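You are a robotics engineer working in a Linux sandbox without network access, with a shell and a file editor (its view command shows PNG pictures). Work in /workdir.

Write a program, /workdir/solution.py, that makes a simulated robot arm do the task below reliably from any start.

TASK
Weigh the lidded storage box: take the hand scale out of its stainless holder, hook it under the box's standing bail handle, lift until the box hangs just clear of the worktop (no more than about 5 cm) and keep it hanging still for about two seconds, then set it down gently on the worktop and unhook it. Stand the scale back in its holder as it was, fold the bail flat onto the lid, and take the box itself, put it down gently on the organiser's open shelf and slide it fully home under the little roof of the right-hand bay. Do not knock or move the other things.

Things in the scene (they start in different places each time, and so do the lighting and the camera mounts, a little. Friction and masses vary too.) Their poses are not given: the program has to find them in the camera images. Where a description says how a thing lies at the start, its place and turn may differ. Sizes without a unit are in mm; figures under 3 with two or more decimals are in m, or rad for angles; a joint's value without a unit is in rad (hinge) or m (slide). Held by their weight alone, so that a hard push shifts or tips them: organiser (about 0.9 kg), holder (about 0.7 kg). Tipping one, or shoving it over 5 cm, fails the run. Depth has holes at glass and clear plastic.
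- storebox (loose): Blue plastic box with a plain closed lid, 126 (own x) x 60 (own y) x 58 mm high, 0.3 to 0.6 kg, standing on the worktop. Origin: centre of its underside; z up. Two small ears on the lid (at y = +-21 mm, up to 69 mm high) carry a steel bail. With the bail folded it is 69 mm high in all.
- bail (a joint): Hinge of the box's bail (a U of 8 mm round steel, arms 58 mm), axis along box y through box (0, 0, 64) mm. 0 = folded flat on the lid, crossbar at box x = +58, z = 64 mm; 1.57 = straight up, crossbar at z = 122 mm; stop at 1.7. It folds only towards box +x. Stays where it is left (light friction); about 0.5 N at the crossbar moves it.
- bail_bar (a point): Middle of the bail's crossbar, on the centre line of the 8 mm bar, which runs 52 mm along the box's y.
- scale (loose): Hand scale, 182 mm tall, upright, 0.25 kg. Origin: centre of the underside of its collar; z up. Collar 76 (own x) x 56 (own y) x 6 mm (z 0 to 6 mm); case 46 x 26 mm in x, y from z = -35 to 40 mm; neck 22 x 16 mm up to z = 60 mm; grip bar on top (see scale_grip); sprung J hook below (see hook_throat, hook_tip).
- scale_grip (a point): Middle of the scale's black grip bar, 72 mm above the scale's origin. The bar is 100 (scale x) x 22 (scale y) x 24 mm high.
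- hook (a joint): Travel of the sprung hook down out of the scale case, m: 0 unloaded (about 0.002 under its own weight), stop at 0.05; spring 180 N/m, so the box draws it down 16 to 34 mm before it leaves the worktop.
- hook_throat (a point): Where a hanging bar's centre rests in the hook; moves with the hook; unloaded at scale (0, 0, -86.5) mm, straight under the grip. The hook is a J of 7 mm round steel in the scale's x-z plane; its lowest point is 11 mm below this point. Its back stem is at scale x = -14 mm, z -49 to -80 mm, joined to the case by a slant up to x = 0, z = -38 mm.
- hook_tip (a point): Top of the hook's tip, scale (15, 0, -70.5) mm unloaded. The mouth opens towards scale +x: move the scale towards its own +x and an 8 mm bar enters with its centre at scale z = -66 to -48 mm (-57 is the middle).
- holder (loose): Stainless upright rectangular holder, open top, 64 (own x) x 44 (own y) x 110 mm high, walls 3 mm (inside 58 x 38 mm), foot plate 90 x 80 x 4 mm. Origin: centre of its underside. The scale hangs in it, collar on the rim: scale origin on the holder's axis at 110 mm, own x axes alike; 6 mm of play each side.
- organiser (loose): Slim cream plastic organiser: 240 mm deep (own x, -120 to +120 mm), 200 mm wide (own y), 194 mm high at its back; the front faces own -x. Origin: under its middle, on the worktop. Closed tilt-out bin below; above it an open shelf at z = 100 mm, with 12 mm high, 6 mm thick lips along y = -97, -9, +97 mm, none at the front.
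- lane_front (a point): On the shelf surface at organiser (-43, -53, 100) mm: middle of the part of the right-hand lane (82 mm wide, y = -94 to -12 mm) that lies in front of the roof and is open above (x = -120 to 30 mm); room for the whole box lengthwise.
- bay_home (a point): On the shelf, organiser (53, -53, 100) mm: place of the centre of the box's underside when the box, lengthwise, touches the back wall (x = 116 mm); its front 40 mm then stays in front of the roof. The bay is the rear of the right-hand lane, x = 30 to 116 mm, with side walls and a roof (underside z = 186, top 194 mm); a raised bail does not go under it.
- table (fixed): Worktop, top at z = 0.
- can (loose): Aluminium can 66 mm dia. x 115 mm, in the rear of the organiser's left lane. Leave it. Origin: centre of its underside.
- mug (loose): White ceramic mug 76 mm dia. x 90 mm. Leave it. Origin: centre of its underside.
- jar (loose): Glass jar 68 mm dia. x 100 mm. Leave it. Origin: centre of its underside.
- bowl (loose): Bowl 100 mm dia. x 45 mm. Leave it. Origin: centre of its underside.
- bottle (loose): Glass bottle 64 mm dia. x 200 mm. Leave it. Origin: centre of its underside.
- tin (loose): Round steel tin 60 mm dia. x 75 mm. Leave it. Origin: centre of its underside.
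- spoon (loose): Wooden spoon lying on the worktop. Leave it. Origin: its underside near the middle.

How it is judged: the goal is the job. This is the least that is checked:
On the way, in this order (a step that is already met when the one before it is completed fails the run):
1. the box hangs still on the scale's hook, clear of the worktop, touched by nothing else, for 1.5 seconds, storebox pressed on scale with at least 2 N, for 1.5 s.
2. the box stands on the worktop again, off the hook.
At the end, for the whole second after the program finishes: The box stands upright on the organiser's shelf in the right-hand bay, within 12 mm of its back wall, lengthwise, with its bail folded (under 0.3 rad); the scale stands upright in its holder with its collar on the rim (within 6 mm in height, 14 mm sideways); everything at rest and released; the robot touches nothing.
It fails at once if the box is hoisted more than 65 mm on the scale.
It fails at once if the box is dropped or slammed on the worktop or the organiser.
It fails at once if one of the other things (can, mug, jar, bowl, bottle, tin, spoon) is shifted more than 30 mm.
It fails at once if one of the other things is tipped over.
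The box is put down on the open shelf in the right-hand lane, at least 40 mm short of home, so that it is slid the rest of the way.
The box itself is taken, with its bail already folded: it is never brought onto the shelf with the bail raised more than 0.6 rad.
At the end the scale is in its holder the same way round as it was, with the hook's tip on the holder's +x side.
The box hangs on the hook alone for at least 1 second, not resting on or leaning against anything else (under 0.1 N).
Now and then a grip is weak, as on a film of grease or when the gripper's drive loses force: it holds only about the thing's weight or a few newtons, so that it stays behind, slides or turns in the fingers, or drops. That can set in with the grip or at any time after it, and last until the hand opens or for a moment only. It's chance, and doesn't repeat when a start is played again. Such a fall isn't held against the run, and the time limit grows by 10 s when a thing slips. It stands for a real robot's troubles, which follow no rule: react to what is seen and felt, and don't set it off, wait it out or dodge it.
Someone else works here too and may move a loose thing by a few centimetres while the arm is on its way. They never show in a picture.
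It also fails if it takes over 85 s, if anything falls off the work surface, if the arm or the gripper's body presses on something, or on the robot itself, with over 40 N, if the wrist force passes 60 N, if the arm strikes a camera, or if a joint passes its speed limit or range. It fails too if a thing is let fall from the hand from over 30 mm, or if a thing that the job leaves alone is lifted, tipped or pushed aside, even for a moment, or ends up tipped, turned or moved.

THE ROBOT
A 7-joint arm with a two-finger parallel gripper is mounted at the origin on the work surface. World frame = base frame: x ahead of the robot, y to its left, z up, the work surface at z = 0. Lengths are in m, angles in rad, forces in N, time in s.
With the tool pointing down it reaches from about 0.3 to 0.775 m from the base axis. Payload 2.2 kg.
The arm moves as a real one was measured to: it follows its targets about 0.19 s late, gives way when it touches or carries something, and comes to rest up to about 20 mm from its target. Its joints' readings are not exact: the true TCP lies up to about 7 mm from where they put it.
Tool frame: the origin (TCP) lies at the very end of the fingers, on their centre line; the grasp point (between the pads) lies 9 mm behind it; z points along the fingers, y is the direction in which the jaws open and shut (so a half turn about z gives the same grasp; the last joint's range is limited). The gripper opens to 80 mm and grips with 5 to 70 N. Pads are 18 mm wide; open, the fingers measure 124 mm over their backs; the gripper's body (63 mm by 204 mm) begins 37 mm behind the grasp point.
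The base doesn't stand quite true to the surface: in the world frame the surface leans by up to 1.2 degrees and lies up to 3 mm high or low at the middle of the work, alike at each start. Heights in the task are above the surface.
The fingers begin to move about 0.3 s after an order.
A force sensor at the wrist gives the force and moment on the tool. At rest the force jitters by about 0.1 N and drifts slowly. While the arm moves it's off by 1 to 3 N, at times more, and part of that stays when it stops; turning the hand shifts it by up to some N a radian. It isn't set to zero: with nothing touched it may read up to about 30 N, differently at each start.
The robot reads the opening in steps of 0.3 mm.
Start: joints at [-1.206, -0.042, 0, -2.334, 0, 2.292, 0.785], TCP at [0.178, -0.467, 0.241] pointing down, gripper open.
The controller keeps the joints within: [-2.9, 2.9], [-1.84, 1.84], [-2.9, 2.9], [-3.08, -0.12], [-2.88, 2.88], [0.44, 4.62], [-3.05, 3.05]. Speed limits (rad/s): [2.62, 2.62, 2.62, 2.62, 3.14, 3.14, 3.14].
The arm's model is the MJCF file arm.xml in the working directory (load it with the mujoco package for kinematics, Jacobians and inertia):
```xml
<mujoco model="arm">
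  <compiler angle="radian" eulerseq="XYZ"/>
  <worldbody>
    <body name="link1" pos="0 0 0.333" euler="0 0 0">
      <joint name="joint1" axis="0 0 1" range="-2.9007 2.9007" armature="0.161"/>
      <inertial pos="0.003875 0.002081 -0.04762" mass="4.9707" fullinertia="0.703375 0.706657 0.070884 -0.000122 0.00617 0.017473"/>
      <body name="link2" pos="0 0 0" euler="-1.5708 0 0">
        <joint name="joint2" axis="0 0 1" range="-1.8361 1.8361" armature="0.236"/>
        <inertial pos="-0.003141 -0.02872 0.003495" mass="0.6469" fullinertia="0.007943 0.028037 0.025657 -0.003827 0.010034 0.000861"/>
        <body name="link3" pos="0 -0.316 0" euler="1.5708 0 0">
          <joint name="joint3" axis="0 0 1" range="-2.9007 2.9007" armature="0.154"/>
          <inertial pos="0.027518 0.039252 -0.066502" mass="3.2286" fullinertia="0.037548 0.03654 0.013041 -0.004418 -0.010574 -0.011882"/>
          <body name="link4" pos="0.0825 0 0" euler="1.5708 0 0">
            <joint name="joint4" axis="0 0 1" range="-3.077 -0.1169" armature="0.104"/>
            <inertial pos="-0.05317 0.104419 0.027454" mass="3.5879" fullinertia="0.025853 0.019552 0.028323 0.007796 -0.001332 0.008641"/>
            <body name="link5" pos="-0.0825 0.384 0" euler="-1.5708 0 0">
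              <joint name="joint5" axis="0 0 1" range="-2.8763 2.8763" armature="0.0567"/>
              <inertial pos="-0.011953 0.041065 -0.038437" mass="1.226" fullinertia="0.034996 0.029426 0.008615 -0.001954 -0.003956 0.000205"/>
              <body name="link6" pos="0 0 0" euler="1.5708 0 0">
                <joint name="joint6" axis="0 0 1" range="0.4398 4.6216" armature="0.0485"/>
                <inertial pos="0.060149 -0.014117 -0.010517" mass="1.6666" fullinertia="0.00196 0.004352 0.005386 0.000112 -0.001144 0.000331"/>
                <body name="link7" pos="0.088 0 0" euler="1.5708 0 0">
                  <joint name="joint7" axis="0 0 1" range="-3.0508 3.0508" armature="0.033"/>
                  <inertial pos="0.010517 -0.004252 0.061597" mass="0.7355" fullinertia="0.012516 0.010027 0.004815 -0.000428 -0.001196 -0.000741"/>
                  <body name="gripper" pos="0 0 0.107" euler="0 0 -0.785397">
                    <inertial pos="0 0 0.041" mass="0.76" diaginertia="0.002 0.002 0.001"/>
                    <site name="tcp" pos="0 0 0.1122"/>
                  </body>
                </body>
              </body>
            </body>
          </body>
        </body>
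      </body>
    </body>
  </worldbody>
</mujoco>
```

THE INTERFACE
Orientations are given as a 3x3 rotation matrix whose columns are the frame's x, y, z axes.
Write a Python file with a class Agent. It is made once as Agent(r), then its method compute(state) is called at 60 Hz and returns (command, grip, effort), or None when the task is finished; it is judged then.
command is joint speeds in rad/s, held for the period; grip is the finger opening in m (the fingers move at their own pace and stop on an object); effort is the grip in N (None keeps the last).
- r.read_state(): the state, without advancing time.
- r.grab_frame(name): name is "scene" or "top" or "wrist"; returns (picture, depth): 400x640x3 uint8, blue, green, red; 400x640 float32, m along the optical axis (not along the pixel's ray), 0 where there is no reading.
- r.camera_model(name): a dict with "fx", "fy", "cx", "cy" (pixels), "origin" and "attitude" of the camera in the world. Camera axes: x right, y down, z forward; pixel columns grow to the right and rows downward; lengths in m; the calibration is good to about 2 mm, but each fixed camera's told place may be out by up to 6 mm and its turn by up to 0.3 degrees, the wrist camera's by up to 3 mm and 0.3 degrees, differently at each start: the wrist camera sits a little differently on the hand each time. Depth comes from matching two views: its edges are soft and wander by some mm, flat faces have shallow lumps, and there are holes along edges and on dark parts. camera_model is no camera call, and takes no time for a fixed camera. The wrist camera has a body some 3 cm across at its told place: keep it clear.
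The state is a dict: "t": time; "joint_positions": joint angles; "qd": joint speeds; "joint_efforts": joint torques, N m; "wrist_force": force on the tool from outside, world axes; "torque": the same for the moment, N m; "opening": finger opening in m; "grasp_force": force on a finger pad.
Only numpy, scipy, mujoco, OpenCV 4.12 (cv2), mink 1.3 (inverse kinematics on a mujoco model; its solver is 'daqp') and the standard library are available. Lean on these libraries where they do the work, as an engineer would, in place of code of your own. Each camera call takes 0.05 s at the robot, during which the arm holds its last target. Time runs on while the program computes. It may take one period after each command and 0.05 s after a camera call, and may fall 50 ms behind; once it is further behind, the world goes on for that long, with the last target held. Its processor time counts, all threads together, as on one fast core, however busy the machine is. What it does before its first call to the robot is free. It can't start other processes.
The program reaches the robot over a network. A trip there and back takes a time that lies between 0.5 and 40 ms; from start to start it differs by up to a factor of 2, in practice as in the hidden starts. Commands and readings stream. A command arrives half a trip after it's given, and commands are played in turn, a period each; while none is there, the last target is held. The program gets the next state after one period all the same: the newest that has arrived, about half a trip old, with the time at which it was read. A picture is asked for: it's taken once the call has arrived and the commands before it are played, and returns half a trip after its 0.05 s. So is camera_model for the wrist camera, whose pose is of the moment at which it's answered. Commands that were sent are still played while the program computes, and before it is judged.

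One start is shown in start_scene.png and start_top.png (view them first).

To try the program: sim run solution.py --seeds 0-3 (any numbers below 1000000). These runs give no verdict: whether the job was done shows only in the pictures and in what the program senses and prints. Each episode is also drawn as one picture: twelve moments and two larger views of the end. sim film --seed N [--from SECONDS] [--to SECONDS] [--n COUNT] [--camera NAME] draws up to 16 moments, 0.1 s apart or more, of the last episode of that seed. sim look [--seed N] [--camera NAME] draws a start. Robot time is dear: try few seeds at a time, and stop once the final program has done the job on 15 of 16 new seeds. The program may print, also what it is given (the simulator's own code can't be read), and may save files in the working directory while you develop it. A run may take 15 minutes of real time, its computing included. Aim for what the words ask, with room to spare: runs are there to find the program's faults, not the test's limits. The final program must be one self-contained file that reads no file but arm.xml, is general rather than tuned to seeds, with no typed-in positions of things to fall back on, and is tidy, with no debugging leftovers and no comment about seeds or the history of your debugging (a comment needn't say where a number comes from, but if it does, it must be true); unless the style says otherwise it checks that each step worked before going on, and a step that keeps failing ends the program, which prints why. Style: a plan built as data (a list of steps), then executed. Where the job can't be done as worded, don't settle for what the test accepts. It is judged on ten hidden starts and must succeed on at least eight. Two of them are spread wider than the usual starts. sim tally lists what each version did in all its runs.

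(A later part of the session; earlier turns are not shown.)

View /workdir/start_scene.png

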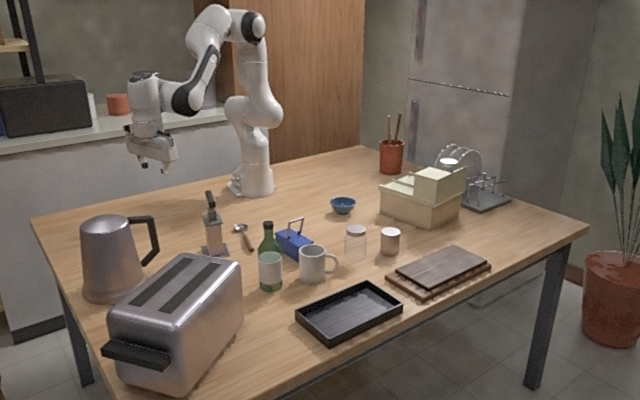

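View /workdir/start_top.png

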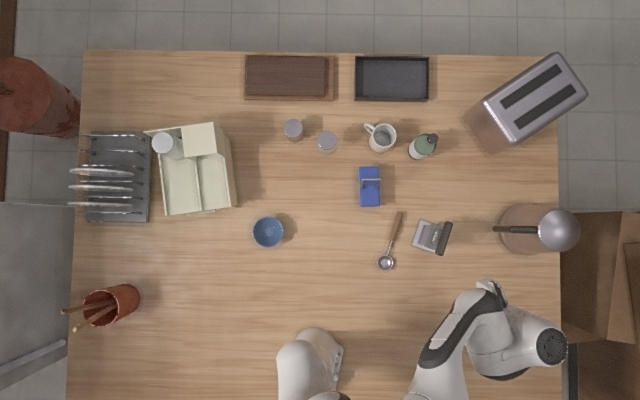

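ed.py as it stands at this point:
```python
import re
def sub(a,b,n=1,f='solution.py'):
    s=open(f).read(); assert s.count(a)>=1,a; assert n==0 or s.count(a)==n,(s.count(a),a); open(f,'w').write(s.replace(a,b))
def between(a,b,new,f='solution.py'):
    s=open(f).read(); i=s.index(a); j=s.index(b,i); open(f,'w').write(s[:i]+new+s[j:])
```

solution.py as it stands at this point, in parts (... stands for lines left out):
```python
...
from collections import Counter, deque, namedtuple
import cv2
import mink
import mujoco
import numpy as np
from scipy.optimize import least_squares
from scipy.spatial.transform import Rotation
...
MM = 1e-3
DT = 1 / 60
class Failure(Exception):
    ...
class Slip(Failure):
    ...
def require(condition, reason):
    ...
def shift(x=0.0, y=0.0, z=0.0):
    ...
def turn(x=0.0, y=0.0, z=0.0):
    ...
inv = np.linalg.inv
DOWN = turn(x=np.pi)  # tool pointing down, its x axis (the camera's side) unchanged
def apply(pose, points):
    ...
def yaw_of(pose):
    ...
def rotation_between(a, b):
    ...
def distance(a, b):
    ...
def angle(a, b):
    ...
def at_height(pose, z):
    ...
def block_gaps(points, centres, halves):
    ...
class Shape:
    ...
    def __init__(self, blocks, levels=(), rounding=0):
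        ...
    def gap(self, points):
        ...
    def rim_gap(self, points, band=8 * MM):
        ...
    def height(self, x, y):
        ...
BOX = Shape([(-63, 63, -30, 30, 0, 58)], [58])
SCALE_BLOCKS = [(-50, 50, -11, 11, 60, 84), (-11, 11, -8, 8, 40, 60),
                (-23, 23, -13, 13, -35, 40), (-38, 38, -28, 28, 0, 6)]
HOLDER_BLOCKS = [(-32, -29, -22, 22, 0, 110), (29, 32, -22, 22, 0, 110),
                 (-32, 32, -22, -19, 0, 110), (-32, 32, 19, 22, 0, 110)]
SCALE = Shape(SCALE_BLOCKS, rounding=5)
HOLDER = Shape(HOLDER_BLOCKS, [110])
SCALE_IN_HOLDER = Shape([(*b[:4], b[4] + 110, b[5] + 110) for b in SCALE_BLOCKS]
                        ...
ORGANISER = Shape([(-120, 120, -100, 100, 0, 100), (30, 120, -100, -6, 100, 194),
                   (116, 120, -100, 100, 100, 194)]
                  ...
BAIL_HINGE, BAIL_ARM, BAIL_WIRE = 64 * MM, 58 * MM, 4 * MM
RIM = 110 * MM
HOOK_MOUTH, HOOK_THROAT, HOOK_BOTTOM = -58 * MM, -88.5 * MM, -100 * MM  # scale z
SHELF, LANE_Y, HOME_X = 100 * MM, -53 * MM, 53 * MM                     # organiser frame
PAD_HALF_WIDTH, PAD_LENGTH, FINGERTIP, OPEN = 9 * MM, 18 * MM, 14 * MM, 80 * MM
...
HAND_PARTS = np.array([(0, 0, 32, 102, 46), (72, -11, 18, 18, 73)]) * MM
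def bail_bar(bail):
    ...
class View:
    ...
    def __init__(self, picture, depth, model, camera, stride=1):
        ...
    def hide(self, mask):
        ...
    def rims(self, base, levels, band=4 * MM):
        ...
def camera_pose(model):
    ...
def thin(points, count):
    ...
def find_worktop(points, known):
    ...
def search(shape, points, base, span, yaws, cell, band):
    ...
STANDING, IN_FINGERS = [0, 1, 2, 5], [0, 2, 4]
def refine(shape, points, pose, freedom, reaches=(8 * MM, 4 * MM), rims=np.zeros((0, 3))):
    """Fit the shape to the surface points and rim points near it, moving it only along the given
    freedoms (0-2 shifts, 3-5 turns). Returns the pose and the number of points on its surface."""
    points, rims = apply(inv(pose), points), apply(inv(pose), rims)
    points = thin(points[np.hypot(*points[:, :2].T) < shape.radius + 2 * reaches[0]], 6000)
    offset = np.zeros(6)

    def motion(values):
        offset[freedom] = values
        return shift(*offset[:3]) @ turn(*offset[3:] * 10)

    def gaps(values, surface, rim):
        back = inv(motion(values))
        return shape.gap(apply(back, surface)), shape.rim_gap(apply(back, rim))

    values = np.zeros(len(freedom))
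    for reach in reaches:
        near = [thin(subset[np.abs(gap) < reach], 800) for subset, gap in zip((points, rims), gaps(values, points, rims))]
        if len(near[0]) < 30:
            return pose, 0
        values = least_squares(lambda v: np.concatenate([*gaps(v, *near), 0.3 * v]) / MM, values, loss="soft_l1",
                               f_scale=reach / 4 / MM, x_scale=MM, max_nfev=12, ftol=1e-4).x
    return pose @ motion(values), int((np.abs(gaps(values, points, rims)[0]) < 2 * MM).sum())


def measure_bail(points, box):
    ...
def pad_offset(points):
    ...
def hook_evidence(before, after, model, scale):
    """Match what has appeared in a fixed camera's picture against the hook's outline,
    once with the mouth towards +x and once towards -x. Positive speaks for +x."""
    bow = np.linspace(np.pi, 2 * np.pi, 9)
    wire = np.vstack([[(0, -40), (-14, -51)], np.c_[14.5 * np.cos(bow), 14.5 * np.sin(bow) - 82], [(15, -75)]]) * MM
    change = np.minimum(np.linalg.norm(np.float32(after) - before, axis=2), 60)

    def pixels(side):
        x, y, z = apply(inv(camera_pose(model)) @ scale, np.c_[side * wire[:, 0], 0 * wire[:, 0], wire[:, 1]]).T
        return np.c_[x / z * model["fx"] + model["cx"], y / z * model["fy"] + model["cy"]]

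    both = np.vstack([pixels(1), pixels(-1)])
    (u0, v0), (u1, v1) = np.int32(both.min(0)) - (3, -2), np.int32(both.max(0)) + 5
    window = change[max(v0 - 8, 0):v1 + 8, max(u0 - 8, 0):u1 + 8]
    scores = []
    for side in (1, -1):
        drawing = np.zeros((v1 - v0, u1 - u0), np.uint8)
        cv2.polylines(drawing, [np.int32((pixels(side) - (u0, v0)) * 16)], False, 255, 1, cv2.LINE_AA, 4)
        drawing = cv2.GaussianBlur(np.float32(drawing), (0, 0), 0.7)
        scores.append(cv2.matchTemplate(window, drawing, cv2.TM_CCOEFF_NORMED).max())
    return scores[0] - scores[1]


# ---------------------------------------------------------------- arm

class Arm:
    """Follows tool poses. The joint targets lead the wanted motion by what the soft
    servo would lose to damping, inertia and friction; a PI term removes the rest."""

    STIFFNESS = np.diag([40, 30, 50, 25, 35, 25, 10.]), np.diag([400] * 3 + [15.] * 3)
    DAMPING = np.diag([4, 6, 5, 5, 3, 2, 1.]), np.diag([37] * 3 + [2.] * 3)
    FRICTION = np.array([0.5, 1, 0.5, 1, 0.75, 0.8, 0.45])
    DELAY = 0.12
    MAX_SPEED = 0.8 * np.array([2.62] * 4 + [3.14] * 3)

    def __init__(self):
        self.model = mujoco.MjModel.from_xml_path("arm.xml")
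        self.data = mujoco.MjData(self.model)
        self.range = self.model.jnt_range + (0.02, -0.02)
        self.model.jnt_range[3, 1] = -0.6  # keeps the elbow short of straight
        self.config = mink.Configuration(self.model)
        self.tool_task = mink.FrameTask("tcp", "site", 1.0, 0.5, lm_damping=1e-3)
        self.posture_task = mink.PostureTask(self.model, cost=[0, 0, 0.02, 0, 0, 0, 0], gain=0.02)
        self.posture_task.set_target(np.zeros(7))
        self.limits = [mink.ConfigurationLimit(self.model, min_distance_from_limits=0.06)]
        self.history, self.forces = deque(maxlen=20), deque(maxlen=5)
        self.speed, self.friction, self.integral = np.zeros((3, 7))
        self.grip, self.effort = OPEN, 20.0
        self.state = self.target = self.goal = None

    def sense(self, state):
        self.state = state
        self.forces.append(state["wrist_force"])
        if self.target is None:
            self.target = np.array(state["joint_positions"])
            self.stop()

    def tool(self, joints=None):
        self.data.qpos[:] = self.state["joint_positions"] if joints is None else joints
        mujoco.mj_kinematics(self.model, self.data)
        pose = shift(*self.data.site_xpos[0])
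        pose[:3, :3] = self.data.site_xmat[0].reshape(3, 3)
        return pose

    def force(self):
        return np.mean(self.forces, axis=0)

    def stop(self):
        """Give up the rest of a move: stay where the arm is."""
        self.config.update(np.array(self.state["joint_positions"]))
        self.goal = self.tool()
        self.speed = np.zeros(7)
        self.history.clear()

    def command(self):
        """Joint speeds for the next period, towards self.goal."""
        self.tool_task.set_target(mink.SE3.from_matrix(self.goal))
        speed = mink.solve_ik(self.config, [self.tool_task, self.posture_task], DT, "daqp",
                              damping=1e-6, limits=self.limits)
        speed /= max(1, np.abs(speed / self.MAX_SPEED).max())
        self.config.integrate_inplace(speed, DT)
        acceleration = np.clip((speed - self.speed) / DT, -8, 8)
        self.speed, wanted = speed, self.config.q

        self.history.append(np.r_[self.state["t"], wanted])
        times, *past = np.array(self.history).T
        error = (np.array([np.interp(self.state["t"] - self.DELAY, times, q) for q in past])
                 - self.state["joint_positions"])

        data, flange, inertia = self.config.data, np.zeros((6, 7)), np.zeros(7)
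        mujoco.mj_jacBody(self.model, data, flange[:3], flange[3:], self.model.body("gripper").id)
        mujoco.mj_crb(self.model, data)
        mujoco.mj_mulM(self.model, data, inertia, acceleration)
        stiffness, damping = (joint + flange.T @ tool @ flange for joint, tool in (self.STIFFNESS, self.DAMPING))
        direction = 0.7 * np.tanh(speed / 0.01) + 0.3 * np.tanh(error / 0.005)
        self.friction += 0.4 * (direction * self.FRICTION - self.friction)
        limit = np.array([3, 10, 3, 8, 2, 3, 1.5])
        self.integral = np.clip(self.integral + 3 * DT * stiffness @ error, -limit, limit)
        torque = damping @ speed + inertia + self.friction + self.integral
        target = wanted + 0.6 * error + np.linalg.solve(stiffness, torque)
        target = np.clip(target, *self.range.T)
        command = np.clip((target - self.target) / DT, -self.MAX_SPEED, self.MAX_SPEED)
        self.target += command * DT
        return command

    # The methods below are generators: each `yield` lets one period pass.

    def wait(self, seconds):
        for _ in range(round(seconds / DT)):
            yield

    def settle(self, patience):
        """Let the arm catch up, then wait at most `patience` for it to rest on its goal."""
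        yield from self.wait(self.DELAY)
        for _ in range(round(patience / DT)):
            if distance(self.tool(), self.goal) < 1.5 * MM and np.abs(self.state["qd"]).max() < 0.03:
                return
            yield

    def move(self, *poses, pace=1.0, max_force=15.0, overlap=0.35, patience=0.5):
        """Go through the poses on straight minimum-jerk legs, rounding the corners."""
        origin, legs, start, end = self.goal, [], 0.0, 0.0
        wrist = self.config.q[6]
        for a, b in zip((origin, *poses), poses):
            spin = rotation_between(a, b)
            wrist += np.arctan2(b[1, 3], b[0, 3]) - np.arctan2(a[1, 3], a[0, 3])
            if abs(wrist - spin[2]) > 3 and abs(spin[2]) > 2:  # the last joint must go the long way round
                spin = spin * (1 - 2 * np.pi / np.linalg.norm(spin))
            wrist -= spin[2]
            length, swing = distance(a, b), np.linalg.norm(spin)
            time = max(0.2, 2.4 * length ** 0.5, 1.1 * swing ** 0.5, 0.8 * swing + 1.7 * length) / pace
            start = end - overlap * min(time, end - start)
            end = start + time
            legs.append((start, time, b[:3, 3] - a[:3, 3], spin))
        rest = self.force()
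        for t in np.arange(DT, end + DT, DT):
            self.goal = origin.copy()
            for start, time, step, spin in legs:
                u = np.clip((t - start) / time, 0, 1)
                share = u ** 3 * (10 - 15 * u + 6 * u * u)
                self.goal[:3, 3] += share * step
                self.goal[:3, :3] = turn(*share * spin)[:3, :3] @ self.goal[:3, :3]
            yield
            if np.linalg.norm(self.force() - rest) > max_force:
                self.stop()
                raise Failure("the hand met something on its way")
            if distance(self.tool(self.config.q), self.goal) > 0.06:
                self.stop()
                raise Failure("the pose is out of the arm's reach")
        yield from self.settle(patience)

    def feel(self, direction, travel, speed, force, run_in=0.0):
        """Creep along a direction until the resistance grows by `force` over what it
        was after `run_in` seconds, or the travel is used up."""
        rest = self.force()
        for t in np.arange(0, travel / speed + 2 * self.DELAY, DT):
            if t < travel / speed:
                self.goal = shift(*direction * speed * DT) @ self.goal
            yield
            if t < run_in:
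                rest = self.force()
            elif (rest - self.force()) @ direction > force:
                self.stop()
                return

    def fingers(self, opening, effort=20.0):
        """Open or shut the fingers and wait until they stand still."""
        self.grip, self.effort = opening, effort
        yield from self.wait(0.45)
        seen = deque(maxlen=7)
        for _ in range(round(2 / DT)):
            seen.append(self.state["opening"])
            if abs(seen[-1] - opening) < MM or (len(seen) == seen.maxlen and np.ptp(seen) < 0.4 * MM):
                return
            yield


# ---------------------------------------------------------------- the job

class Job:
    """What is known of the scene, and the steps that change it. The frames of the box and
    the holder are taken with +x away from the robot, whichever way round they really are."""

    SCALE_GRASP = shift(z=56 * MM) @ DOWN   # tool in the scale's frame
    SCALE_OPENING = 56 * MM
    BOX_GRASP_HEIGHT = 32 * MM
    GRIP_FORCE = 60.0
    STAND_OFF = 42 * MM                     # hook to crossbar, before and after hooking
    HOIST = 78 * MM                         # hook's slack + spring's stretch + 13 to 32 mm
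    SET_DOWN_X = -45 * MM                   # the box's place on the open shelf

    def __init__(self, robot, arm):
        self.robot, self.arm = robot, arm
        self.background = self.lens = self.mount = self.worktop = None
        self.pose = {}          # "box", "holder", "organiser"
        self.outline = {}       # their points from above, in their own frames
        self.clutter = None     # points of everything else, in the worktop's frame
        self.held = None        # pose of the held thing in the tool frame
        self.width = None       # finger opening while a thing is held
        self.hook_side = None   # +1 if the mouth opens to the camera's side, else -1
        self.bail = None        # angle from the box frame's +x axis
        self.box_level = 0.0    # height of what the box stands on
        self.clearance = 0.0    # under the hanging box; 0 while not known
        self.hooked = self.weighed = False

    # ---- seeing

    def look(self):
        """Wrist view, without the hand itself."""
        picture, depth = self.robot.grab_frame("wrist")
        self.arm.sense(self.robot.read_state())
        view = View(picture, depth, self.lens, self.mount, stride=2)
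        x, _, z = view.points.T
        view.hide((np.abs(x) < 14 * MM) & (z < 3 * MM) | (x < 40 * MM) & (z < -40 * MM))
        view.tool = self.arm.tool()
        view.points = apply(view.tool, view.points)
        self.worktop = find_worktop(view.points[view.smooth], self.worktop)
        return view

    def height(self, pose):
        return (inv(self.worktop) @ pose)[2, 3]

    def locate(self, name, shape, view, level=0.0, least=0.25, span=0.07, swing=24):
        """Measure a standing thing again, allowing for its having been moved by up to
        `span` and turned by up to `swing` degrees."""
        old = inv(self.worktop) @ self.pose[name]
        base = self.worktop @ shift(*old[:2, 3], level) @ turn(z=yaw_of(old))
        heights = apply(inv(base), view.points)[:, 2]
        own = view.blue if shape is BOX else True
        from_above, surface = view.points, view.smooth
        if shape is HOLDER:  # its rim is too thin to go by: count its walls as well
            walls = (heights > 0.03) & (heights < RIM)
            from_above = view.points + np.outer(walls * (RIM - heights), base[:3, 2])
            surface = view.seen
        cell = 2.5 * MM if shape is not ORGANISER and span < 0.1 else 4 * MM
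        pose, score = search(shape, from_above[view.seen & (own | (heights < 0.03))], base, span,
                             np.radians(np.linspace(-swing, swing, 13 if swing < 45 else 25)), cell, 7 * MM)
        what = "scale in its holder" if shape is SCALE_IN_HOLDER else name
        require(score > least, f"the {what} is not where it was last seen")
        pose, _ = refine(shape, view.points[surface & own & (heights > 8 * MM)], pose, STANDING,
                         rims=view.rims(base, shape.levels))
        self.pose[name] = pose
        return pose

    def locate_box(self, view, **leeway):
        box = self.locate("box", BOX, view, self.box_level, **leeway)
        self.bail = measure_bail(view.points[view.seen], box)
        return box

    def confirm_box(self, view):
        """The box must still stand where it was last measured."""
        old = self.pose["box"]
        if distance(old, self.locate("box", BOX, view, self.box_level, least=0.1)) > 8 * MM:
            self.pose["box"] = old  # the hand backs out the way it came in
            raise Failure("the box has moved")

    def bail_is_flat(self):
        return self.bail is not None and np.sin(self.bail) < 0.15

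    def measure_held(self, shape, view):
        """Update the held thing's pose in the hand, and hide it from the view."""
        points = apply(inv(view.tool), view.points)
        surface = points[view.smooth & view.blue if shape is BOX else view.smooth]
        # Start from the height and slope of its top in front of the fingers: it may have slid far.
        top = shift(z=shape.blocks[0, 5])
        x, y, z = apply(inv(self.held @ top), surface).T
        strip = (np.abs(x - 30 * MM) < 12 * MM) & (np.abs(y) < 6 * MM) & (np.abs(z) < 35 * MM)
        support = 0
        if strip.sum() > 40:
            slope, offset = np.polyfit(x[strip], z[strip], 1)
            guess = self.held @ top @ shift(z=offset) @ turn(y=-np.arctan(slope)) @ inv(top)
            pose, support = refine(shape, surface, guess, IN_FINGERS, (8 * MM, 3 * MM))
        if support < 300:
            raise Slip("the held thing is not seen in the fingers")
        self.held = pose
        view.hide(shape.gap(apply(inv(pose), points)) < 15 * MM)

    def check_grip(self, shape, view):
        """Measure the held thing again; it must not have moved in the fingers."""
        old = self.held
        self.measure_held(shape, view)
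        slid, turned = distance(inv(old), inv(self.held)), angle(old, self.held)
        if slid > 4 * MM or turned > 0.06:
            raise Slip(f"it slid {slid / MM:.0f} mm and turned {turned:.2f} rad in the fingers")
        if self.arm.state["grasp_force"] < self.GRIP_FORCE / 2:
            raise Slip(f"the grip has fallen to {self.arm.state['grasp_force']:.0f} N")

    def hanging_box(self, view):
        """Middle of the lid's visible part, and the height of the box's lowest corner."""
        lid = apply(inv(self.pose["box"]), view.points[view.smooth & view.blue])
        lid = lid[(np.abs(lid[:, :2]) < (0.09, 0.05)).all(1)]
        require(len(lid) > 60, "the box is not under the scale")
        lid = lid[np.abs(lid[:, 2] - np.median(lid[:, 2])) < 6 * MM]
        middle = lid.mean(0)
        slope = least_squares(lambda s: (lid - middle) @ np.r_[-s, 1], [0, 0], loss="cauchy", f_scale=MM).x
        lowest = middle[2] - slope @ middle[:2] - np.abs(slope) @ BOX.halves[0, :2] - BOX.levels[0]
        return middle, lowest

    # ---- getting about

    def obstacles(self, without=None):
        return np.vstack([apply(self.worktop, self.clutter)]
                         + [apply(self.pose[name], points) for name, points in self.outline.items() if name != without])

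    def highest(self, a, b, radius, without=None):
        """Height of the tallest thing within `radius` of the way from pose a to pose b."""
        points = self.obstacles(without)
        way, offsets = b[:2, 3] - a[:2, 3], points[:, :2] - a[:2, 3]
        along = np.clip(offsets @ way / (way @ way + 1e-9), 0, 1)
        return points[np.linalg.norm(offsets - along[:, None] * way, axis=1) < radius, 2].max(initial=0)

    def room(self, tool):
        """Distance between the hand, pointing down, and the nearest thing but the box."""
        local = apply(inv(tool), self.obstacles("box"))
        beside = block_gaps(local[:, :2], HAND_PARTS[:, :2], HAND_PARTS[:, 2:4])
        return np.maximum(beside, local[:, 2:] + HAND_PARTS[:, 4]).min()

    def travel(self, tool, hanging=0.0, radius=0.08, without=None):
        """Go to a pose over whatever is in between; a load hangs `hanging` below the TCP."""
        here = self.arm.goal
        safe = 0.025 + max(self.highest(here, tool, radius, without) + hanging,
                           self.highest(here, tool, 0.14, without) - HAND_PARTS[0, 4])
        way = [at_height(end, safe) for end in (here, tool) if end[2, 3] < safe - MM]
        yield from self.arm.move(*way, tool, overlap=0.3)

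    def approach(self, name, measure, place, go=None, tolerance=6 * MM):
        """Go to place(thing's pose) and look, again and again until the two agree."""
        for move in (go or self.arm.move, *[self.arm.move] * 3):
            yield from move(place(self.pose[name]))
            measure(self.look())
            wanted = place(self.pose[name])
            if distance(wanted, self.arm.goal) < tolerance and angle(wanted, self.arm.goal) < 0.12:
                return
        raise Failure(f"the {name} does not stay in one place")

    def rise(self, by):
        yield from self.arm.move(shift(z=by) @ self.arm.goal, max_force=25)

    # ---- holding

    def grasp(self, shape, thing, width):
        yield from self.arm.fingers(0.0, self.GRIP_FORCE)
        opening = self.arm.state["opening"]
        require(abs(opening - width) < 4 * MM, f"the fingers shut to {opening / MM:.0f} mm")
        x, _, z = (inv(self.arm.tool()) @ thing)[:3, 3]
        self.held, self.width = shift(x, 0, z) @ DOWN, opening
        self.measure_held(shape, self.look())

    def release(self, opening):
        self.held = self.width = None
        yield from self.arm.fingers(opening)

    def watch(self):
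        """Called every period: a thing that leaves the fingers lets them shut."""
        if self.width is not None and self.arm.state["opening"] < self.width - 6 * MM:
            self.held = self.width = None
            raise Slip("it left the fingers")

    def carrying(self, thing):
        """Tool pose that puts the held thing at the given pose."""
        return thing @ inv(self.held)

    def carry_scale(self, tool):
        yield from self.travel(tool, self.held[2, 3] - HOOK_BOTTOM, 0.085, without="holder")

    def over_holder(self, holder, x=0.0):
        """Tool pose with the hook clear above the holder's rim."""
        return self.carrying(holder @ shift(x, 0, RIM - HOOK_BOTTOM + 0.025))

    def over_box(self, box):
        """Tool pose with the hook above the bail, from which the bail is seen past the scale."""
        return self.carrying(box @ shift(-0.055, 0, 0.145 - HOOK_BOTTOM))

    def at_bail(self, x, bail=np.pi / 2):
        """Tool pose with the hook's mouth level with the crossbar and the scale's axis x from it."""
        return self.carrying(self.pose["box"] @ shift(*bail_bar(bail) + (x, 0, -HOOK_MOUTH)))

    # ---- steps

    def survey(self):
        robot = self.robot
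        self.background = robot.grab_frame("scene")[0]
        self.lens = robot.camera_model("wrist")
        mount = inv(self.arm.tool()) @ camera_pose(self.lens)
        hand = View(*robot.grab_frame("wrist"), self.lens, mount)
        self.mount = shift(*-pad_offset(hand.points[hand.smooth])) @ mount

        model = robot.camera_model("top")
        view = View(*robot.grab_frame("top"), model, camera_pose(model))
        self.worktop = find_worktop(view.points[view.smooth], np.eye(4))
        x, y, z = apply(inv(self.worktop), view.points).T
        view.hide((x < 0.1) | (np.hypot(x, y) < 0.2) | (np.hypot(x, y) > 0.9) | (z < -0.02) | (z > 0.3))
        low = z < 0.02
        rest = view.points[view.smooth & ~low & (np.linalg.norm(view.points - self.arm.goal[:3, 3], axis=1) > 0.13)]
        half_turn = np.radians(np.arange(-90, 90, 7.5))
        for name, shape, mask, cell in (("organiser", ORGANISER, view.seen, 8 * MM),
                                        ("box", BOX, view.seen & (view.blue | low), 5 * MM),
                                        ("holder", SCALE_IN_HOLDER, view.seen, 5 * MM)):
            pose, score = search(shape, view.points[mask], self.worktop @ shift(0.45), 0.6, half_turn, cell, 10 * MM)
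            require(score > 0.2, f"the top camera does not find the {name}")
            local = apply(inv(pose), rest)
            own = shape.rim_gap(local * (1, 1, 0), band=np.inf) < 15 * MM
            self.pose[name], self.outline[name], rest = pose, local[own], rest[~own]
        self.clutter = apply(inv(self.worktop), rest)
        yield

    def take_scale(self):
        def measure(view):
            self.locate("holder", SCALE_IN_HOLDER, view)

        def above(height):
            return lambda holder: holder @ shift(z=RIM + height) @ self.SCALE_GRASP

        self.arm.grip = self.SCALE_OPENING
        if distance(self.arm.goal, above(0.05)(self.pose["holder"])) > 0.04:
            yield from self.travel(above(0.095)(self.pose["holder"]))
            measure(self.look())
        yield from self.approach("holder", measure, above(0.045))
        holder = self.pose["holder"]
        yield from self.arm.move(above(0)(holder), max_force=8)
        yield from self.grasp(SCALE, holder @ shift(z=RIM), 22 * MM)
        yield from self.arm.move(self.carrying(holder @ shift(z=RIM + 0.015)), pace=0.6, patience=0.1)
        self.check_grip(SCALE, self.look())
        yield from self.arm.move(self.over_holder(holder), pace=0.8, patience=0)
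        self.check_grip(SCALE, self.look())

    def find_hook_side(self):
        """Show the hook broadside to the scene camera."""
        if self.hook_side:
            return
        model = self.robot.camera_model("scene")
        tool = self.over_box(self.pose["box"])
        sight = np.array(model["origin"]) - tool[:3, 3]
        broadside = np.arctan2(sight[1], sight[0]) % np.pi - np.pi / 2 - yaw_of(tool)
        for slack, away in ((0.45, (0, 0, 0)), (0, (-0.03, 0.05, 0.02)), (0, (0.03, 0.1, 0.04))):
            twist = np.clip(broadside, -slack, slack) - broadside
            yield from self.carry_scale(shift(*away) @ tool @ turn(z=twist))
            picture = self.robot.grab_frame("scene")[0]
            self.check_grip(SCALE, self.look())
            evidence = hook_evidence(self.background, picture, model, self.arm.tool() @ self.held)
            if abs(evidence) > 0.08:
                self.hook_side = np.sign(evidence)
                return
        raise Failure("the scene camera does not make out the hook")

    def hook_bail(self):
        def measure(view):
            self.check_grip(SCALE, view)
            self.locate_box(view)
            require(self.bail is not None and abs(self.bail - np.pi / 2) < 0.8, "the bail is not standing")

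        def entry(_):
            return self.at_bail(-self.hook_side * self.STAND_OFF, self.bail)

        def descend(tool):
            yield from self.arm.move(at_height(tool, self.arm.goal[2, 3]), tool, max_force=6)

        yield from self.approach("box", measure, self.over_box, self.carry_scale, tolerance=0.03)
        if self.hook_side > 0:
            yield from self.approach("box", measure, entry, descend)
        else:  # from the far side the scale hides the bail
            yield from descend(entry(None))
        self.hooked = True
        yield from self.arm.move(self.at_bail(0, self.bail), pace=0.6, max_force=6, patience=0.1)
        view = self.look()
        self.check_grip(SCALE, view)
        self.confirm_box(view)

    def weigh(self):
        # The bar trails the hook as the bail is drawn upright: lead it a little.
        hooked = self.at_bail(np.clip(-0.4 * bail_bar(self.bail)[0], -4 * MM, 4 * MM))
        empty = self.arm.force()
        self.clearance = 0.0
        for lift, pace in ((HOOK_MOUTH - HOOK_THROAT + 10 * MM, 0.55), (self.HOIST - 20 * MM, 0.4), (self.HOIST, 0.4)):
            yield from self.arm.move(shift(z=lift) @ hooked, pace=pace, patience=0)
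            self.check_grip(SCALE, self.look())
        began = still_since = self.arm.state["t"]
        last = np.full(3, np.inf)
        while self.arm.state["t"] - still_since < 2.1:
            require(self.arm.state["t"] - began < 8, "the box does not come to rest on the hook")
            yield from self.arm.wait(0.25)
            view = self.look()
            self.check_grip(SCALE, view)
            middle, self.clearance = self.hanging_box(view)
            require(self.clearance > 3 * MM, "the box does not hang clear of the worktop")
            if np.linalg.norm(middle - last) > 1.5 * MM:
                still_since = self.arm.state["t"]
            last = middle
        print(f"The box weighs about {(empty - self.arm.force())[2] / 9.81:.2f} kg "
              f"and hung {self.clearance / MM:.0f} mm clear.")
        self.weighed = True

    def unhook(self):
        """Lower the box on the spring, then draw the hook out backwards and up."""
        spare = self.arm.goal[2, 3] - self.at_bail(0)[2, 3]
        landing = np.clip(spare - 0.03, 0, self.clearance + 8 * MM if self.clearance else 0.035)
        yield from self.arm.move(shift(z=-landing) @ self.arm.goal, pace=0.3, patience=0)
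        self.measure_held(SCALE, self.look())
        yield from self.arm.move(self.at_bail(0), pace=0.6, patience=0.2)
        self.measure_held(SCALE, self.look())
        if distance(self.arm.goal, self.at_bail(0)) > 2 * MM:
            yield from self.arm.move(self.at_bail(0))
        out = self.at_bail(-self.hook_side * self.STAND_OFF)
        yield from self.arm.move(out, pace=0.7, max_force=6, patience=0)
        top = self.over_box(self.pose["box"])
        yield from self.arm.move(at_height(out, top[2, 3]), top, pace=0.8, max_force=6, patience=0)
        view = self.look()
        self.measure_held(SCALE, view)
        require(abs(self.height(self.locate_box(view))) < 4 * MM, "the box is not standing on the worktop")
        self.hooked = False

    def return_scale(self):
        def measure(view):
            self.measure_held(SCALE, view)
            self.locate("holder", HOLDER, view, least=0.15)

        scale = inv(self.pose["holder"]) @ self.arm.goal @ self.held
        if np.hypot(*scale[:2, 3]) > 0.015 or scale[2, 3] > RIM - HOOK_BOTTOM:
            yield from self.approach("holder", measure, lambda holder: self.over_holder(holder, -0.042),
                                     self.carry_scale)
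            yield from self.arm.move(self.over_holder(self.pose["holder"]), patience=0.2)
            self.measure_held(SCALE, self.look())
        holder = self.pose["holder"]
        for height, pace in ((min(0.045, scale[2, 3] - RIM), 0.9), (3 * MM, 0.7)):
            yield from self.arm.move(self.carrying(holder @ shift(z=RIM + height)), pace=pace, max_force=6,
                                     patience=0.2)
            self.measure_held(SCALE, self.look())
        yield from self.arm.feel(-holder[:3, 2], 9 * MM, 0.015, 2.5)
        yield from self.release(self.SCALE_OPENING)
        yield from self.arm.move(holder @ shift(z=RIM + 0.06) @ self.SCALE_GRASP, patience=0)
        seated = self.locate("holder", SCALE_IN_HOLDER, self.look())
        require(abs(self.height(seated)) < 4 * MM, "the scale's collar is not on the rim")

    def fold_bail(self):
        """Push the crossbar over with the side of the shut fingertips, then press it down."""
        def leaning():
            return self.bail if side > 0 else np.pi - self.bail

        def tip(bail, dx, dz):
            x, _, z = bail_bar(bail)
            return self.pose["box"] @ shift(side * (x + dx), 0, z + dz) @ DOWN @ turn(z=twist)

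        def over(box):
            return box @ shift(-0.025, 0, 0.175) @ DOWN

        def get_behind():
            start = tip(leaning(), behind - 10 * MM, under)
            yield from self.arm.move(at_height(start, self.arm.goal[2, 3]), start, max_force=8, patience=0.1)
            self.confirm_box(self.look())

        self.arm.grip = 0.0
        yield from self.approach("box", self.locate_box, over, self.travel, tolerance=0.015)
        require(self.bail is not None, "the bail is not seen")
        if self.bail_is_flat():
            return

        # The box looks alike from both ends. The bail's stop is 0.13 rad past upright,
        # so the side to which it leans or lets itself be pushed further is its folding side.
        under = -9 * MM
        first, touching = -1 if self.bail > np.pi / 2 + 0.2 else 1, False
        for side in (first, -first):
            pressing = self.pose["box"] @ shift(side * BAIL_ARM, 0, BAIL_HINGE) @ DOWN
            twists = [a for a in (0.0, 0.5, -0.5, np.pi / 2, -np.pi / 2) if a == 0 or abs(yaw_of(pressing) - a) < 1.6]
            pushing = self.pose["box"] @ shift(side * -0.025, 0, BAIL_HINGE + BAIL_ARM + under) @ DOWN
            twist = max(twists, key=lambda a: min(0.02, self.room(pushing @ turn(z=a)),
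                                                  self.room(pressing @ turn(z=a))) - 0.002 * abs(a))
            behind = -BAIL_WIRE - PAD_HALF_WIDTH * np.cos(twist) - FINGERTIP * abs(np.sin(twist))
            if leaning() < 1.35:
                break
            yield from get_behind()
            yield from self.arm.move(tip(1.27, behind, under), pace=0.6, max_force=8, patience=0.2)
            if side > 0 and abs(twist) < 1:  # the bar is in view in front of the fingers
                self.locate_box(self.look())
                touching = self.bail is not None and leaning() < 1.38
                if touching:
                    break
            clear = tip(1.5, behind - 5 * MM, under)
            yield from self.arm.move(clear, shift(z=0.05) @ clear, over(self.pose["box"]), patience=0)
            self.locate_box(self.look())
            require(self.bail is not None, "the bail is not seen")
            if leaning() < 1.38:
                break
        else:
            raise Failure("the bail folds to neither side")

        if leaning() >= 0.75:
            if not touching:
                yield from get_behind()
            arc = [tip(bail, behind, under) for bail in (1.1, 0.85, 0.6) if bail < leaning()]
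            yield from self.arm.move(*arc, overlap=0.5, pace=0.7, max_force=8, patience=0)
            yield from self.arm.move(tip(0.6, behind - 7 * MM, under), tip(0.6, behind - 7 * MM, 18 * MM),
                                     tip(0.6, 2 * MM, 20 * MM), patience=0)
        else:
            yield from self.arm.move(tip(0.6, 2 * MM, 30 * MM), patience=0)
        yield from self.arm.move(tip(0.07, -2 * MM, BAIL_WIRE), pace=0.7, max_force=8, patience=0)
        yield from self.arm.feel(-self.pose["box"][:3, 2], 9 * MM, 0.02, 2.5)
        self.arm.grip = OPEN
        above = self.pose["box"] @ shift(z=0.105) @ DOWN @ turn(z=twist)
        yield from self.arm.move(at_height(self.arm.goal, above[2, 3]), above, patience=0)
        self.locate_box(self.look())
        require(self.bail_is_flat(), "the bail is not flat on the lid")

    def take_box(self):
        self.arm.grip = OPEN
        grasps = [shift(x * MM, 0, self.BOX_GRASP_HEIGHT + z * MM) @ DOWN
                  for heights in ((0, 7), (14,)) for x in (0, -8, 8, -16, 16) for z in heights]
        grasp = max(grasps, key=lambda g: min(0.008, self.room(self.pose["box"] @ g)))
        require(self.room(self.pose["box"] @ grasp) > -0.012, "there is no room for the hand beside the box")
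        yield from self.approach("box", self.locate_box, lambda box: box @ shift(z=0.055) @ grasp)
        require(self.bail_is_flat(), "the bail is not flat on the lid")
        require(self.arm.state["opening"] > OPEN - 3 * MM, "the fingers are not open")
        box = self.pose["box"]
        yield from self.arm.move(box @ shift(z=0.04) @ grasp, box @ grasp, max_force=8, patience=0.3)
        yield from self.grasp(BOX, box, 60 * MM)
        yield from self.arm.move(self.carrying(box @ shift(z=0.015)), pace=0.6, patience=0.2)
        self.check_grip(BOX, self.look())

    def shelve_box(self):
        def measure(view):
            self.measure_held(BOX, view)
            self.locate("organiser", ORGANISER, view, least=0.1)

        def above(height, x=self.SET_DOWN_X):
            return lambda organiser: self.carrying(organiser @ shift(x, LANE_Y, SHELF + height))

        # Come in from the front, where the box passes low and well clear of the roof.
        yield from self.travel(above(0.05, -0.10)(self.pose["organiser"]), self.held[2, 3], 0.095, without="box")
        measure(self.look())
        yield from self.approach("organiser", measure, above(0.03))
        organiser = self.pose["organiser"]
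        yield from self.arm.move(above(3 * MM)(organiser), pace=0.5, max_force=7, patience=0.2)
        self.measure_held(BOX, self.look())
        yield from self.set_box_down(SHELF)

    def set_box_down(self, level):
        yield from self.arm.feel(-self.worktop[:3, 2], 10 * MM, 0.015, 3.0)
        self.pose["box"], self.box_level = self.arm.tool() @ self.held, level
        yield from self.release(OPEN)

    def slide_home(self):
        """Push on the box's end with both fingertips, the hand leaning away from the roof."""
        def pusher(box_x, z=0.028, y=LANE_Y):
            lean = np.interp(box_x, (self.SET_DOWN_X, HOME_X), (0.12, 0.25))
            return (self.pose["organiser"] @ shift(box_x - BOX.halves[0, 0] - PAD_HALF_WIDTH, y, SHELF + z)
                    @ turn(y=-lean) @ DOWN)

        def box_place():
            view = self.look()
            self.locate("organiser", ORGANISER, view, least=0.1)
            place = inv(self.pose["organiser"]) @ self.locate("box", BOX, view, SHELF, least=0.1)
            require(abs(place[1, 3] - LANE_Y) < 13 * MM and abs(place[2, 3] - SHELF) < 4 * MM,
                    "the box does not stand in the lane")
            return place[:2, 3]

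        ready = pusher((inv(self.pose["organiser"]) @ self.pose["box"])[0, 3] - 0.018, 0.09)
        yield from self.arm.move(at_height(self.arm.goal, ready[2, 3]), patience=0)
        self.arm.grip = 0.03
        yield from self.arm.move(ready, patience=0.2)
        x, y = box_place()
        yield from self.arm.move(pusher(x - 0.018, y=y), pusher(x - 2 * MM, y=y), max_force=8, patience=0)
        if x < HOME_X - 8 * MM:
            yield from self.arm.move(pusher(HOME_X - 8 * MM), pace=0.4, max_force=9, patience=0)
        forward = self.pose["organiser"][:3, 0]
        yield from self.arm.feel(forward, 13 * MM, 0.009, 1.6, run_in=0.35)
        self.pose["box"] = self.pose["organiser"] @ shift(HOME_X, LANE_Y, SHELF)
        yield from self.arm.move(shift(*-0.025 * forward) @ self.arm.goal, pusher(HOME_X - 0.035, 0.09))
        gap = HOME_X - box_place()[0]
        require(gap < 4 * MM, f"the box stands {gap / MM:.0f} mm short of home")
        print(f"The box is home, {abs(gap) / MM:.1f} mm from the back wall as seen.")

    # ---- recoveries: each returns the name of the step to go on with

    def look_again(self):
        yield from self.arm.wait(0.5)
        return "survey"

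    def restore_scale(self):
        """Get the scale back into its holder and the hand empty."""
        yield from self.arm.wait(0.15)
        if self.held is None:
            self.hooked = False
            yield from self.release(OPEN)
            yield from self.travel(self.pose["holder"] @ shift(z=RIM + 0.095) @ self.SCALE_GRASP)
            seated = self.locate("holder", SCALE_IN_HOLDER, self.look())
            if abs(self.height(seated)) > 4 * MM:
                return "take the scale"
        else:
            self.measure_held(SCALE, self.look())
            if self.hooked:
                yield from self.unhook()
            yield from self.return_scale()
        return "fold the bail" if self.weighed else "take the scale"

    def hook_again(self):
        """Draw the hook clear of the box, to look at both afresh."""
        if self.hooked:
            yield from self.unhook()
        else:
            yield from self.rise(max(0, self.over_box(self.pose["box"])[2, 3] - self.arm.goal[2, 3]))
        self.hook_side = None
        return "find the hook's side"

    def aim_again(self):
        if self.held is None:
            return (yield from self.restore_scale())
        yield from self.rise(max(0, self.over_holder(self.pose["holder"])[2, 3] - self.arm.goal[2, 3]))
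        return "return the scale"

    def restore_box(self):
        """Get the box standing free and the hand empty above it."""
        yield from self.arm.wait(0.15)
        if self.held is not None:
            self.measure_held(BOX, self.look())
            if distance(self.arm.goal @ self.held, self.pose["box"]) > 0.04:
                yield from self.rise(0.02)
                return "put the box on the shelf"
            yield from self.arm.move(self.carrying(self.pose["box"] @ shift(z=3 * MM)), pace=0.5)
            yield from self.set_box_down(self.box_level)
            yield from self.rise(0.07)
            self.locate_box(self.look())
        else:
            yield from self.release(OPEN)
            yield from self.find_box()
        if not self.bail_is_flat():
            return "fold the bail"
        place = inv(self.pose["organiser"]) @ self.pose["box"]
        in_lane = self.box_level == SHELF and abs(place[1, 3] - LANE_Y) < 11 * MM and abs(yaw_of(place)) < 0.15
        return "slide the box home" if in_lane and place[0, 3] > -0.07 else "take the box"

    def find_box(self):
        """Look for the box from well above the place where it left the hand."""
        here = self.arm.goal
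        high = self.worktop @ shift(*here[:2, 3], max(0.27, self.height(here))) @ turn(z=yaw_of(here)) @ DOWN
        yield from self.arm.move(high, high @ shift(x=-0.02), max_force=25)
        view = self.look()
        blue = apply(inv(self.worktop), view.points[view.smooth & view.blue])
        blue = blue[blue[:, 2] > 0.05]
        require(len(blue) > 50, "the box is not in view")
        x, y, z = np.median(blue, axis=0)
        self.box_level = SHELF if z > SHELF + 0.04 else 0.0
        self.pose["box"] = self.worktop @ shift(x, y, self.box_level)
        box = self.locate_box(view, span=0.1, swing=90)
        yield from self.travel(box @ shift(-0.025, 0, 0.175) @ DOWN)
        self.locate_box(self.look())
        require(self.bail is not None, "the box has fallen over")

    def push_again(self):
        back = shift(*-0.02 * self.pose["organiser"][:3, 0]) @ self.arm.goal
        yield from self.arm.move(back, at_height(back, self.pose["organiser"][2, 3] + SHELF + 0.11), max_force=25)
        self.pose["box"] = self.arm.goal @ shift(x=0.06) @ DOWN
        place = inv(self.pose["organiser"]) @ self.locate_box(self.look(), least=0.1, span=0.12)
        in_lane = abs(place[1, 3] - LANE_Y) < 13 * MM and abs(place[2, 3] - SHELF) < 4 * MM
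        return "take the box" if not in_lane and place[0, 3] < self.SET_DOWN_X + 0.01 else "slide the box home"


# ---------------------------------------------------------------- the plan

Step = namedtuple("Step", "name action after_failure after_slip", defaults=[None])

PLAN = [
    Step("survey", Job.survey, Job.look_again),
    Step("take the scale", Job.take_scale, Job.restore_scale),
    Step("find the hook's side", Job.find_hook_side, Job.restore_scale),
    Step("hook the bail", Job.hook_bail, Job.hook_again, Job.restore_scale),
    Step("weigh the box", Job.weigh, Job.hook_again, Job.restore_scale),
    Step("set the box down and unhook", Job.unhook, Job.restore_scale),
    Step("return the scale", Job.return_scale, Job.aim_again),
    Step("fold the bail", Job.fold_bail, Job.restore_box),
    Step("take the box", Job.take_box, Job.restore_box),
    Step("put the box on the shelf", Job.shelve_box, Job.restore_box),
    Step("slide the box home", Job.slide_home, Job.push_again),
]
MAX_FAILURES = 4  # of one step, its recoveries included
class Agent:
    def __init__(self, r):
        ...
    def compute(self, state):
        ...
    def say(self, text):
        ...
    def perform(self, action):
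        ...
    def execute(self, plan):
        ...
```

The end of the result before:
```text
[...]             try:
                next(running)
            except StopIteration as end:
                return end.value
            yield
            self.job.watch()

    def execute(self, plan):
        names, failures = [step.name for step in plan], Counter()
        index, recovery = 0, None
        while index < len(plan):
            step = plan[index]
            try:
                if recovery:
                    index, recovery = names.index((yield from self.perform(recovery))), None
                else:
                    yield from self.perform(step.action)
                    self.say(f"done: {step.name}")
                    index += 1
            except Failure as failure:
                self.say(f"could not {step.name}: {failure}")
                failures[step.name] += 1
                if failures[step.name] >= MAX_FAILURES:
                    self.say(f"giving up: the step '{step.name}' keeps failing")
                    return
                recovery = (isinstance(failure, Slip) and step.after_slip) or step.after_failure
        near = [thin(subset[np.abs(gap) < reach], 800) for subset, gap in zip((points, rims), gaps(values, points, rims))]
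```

```bash
cd /workdir; cat > e10.py <<'E'
from ed import *
between('    def fold_bail(self):','    def take_box(self):','''    def find_folding_side(self):
        """The box looks alike from both ends. The bail's stop is 0.13 rad past upright, so the
        side to which it leans, or lets itself be pushed, further than that is its folding side."""
        self.arm.grip = 0.0
        yield from self.approach("box", self.locate_box, self.over_bail, self.travel, tolerance=0.015)
        require(self.bail is not None, "the bail is not seen")
        first = -1 if self.bail > np.pi / 2 + 0.2 else 1
        for side in (first, -first):
            self.plan_push(side)
            if self.bail_angle() < 1.35:
                return
            yield from self.get_behind_bail()
            yield from self.arm.move(self.behind_bar(1.27), pace=0.6, max_force=8, patience=0.2)
            if side > 0 and abs(self.twist) < 1:  # the bar is in view in front of the fingers
                self.locate_box(self.look())
                if self.bail is not None and self.bail_angle() < 1.38:
                    return
            clear = self.behind_bar(1.5, 5 * MM)
            yield from self.arm.move(clear, shift(z=0.05) @ clear, self.over_bail(self.pose["box"]), patience=0)
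            self.locate_box(self.look())
            require(self.bail is not None, "the bail is not seen")
            if self.bail_angle() < 1.38:
                return
        raise Failure("the bail folds to neither side")

    def fold_bail(self):
        """Push the crossbar over with the side of the shut fingertips, then press it down."""
        if self.bail_is_flat():
            return
        if self.bail_angle() > 0.75:
            if distance(self.arm.goal, self.behind_bar(self.bail_angle())) > 0.015:
                yield from self.get_behind_bail()
            arc = [self.behind_bar(bail) for bail in (1.1, 0.85, 0.6) if bail < self.bail_angle()]
            yield from self.arm.move(*arc, overlap=0.5, pace=0.7, max_force=8, patience=0)
            clear = self.behind_bar(0.6, 7 * MM)
            yield from self.arm.move(clear, shift(z=0.027) @ clear, self.at_bar(0.6, 2 * MM, 0.02), patience=0)
        else:
            yield from self.arm.move(self.at_bar(0.6, 2 * MM, 0.03), patience=0)
        yield from self.arm.move(self.at_bar(0.07, -2 * MM, BAIL_WIRE), pace=0.7, max_force=8, patience=0)
        yield from self.arm.feel(-self.pose["box"][:3, 2], 9 * MM, 0.02, 2.5)
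        self.arm.grip = OPEN
        above = self.pose["box"] @ shift(z=0.105) @ DOWN @ turn(z=self.twist)
        yield from self.arm.move(at_height(self.arm.goal, above[2, 3]), above, patience=0)
        self.locate_box(self.look())
        require(self.bail_is_flat(), "the bail is not flat on the lid")

''')
sub('''    # ---- steps
''','''    # ---- pushing the bail

    def bail_angle(self):
        """The bail's angle above the lid on the folding side."""
        return self.bail if self.fold_side > 0 else np.pi - self.bail

    def over_bail(self, box):
        return box @ shift(-0.025, 0, 0.175) @ DOWN

    def at_bar(self, bail, ahead, above):
        """Tool pose with the TCP offset from where the crossbar is at the given bail angle."""
        x, _, z = bail_bar(bail)
        return self.pose["box"] @ shift(self.fold_side * (x + ahead), 0, z + above) @ DOWN @ turn(z=self.twist)

    def behind_bar(self, bail, gap=0.0):
        """Tool pose with the side of the shut fingertips `gap` from the crossbar."""
        fingers = PAD_HALF_WIDTH * np.cos(self.twist) + FINGERTIP * abs(np.sin(self.twist))
        return self.at_bar(bail, -(BAIL_WIRE + fingers + gap), -PAD_LENGTH / 2)

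    def plan_push(self, side):
        """Turn the hand so that it has room over the whole stroke, within the last joint's range."""
        self.fold_side, self.twist = side, 0.0
        ends = self.behind_bar(np.pi / 2, 0.01), self.at_bar(0, 0, 0)
        twists = [0.0] + [a for a in (0.5, -0.5, np.pi / 2, -np.pi / 2) if abs(yaw_of(ends[0]) - a) < 1.6]
        self.twist = max(twists, key=lambda a: min(0.02, *(self.room(end @ turn(z=a)) for end in ends)) - 2 * MM * abs(a))

    def get_behind_bail(self):
        start = self.behind_bar(self.bail_angle(), 0.01)
        yield from self.arm.move(at_height(start, self.arm.goal[2, 3]), start, max_force=8, patience=0.1)
        self.confirm_box(self.look())

    # ---- steps
''')
sub('''        self.twist = max(twists, key=lambda a: min(0.02, *(self.room(end @ turn(z=a)) for end in ends)) - 2 * MM * abs(a))
''','''        rooms = [min(0.02, *(self.room(end @ turn(z=a)) for end in ends)) - 2 * MM * abs(a) for a in twists]
        self.twist = twists[np.argmax(rooms)]
''')
sub('''        self.box_level = 0.0 ''','''        self.fold_side = 1      # +1 if the bail is pushed towards that axis, else -1
        self.twist = 0.0        # turn of the hand while it pushes the bail
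        self.box_level = 0.0 ''')
sub('return "fold the bail"','return "find the folding side"',0)
sub('''    Step("fold the bail"''','''    Step("find the folding side", Job.find_folding_side, Job.restore_box),
    Step("fold the bail"''')
sub('Step("survey", Job','Step("survey the worktop", Job')
sub('return "survey"','return "survey the worktop"')
sub('''        if x < HOME_X - 8 * MM:
            yield from self.arm.move(pusher(HOME_X - 8 * MM), pace=0.4, max_force=9, patience=0)
''','''        short = np.clip(HOME_X - x - MM, 3 * MM, 8 * MM)  # this last stretch goes by feel
        yield from self.arm.move(pusher(HOME_X - short), pace=0.4, max_force=9, patience=0)
''')
sub('self.arm.feel(forward, 13 * MM,','self.arm.feel(forward, short + 5 * MM,')
sub('require(gap < 4 * MM, f"the box stands','require(gap < 5 * MM, f"the box stands')
sub('''        for slack, away in ((0.45, (0, 0, 0)), (0, (-0.03, 0.05, 0.02)), (0, (0.03, 0.1, 0.04))):
''','''        evidence = 0.0
        for slack, away in ((0.45, (0, 0, 0)), (0, (-0.04, 0.03, 0.03)), (0, (-0.02, -0.03, 0.08))):
''')
sub('''            evidence = hook_evidence(self.background''','''            evidence += hook_evidence(self.background''')
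sub('abs(evidence) > 0.08','abs(evidence) > 0.12')
sub('''        near = [thin(subset[np.abs(gap) < reach], 800) for subset, gap in zip((points, rims), gaps(values, points, rims))]
''','''        near = [thin(subset[np.abs(gap) < reach], 800)
                for subset, gap in zip((points, rims), gaps(values, points, rims))]
''')
sub('''    STIFFNESS = np.diag''','''    # The servo, estimated from logged joint torques: per joint, and at the flange.
    STIFFNESS = np.diag''')
E
python3 e10.py; awk 'length>120' solution.py; sim run solution.py --seeds 100-107 | grep -v 'done: \(survey\|find\|hook\|take\|set\|put\|weigh\|fold\|return\)'
```

```text
seed 100: ran (55.64 s, 1.77 s of it while the program computed)
  peaks (forces smoothed over 0.04 s; joint_speed as a share of its limit): {'wrist_N': 10.1, 'joint_speed': 0.55}
  printed:
    The box weighs about 0.44 kg and hung 22 mm clear.
    The box is home, 0.0 mm from the back wall as seen.
     54.2 s  done: slide the box home
seed 101: ran (62.29 s, 1.66 s of it while the program computed)
  peaks (forces smoothed over 0.04 s; joint_speed as a share of its limit): {'wrist_N': 8.57, 'joint_speed': 0.67}
  printed:
    The box weighs about 0.37 kg and hung 28 mm clear.
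    The box is home, 0.2 mm from the back wall as seen.
     60.9 s  done: slide the box home
seed 102: ran (57.39 s, 2.09 s of it while the program computed)
  peaks (forces smoothed over 0.04 s; joint_speed as a share of its limit): {'wrist_N': 8.95, 'joint_speed': 0.41}; upsets: ['storebox was moved 26 mm at 10.7 s']
  printed:
    The box weighs about 0.42 kg and hung 27 mm clear.
    The box is home, 0.2 mm from the back wall as seen.
     56.0 s  done: slide the box home
seed 103: ran (56.68 s, 1.97 s of it while the program computed)
  peaks (forces smoothed over 0.04 s; joint_speed as a share of its limit): {'wrist_N': 11.37, 'joint_speed': 0.54}; upsets: ['storebox was moved 18 mm at 10.5 s']
  printed:
    The box weighs about 0.61 kg and hung 15 mm clear.
    The box is home, 2.1 mm from the back wall as seen.
     55.3 s  done: slide the box home
seed 104: ran (59.64 s, 1.58 s of it while the program computed)
  peaks (forces smoothed over 0.04 s; joint_speed as a share of its limit): {'wrist_N': 8.64, 'joint_speed': 0.44}
  printed:
    The box weighs about 0.45 kg and hung 23 mm clear.
    The box is home, 0.2 mm from the back wall as seen.
     58.2 s  done: slide the box home
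seed 105: ran (56.53 s, 1.93 s of it while the program computed)
  peaks (forces smoothed over 0.04 s; joint_speed as a share of its limit): {'wrist_N': 8.47, 'joint_speed': 0.43}; upsets: ['storebox was moved 29 mm at 30.3 s']
  printed:
    The box weighs about 0.47 kg and hung 25 mm clear.
    The box is home, 0.4 mm from the back wall as seen.
     55.1 s  done: slide the box home
seed 106: ran (56.36 s, 2.0 s of it while the program computed)
  peaks (forces smoothed over 0.04 s; joint_speed as a share of its limit): {'wrist_N': 9.38, 'joint_speed': 0.45}
  printed:
    The box weighs about 0.38 kg and hung 27 mm clear.
    The box is home, 0.0 mm from the back wall as seen.
     54.9 s  done: slide the box home
seed 107: ran (54.07 s, 1.93 s of it while the program computed)
  peaks (forces smoothed over 0.04 s; joint_speed as a share of its limit): {'wrist_N': 9.52, 'joint_speed': 0.5}
  printed:
    The box weighs about 0.51 kg and hung 18 mm clear.
    The box is home, 0.4 mm from the back wall as seen.
     52.6 s  done: slide the box home
seed 100 drawn, picture: /workdir/pics/film_32_100.png
seed 101 drawn, picture: /workdir/pics/film_32_101.png
seed 102 drawn, picture: /workdir/pics/film_32_102.png
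seed 103 drawn, picture: /workdir/pics/film_32_103.png
seed 104 drawn, picture: /workdir/pics/film_32_104.png
seed 105 drawn, picture: /workdir/pics/film_32_105.png
seed 106 drawn, picture: /workdir/pics/film_32_106.png
seed 107 drawn, picture: /workdir/pics/film_32_107.png
8 run
```

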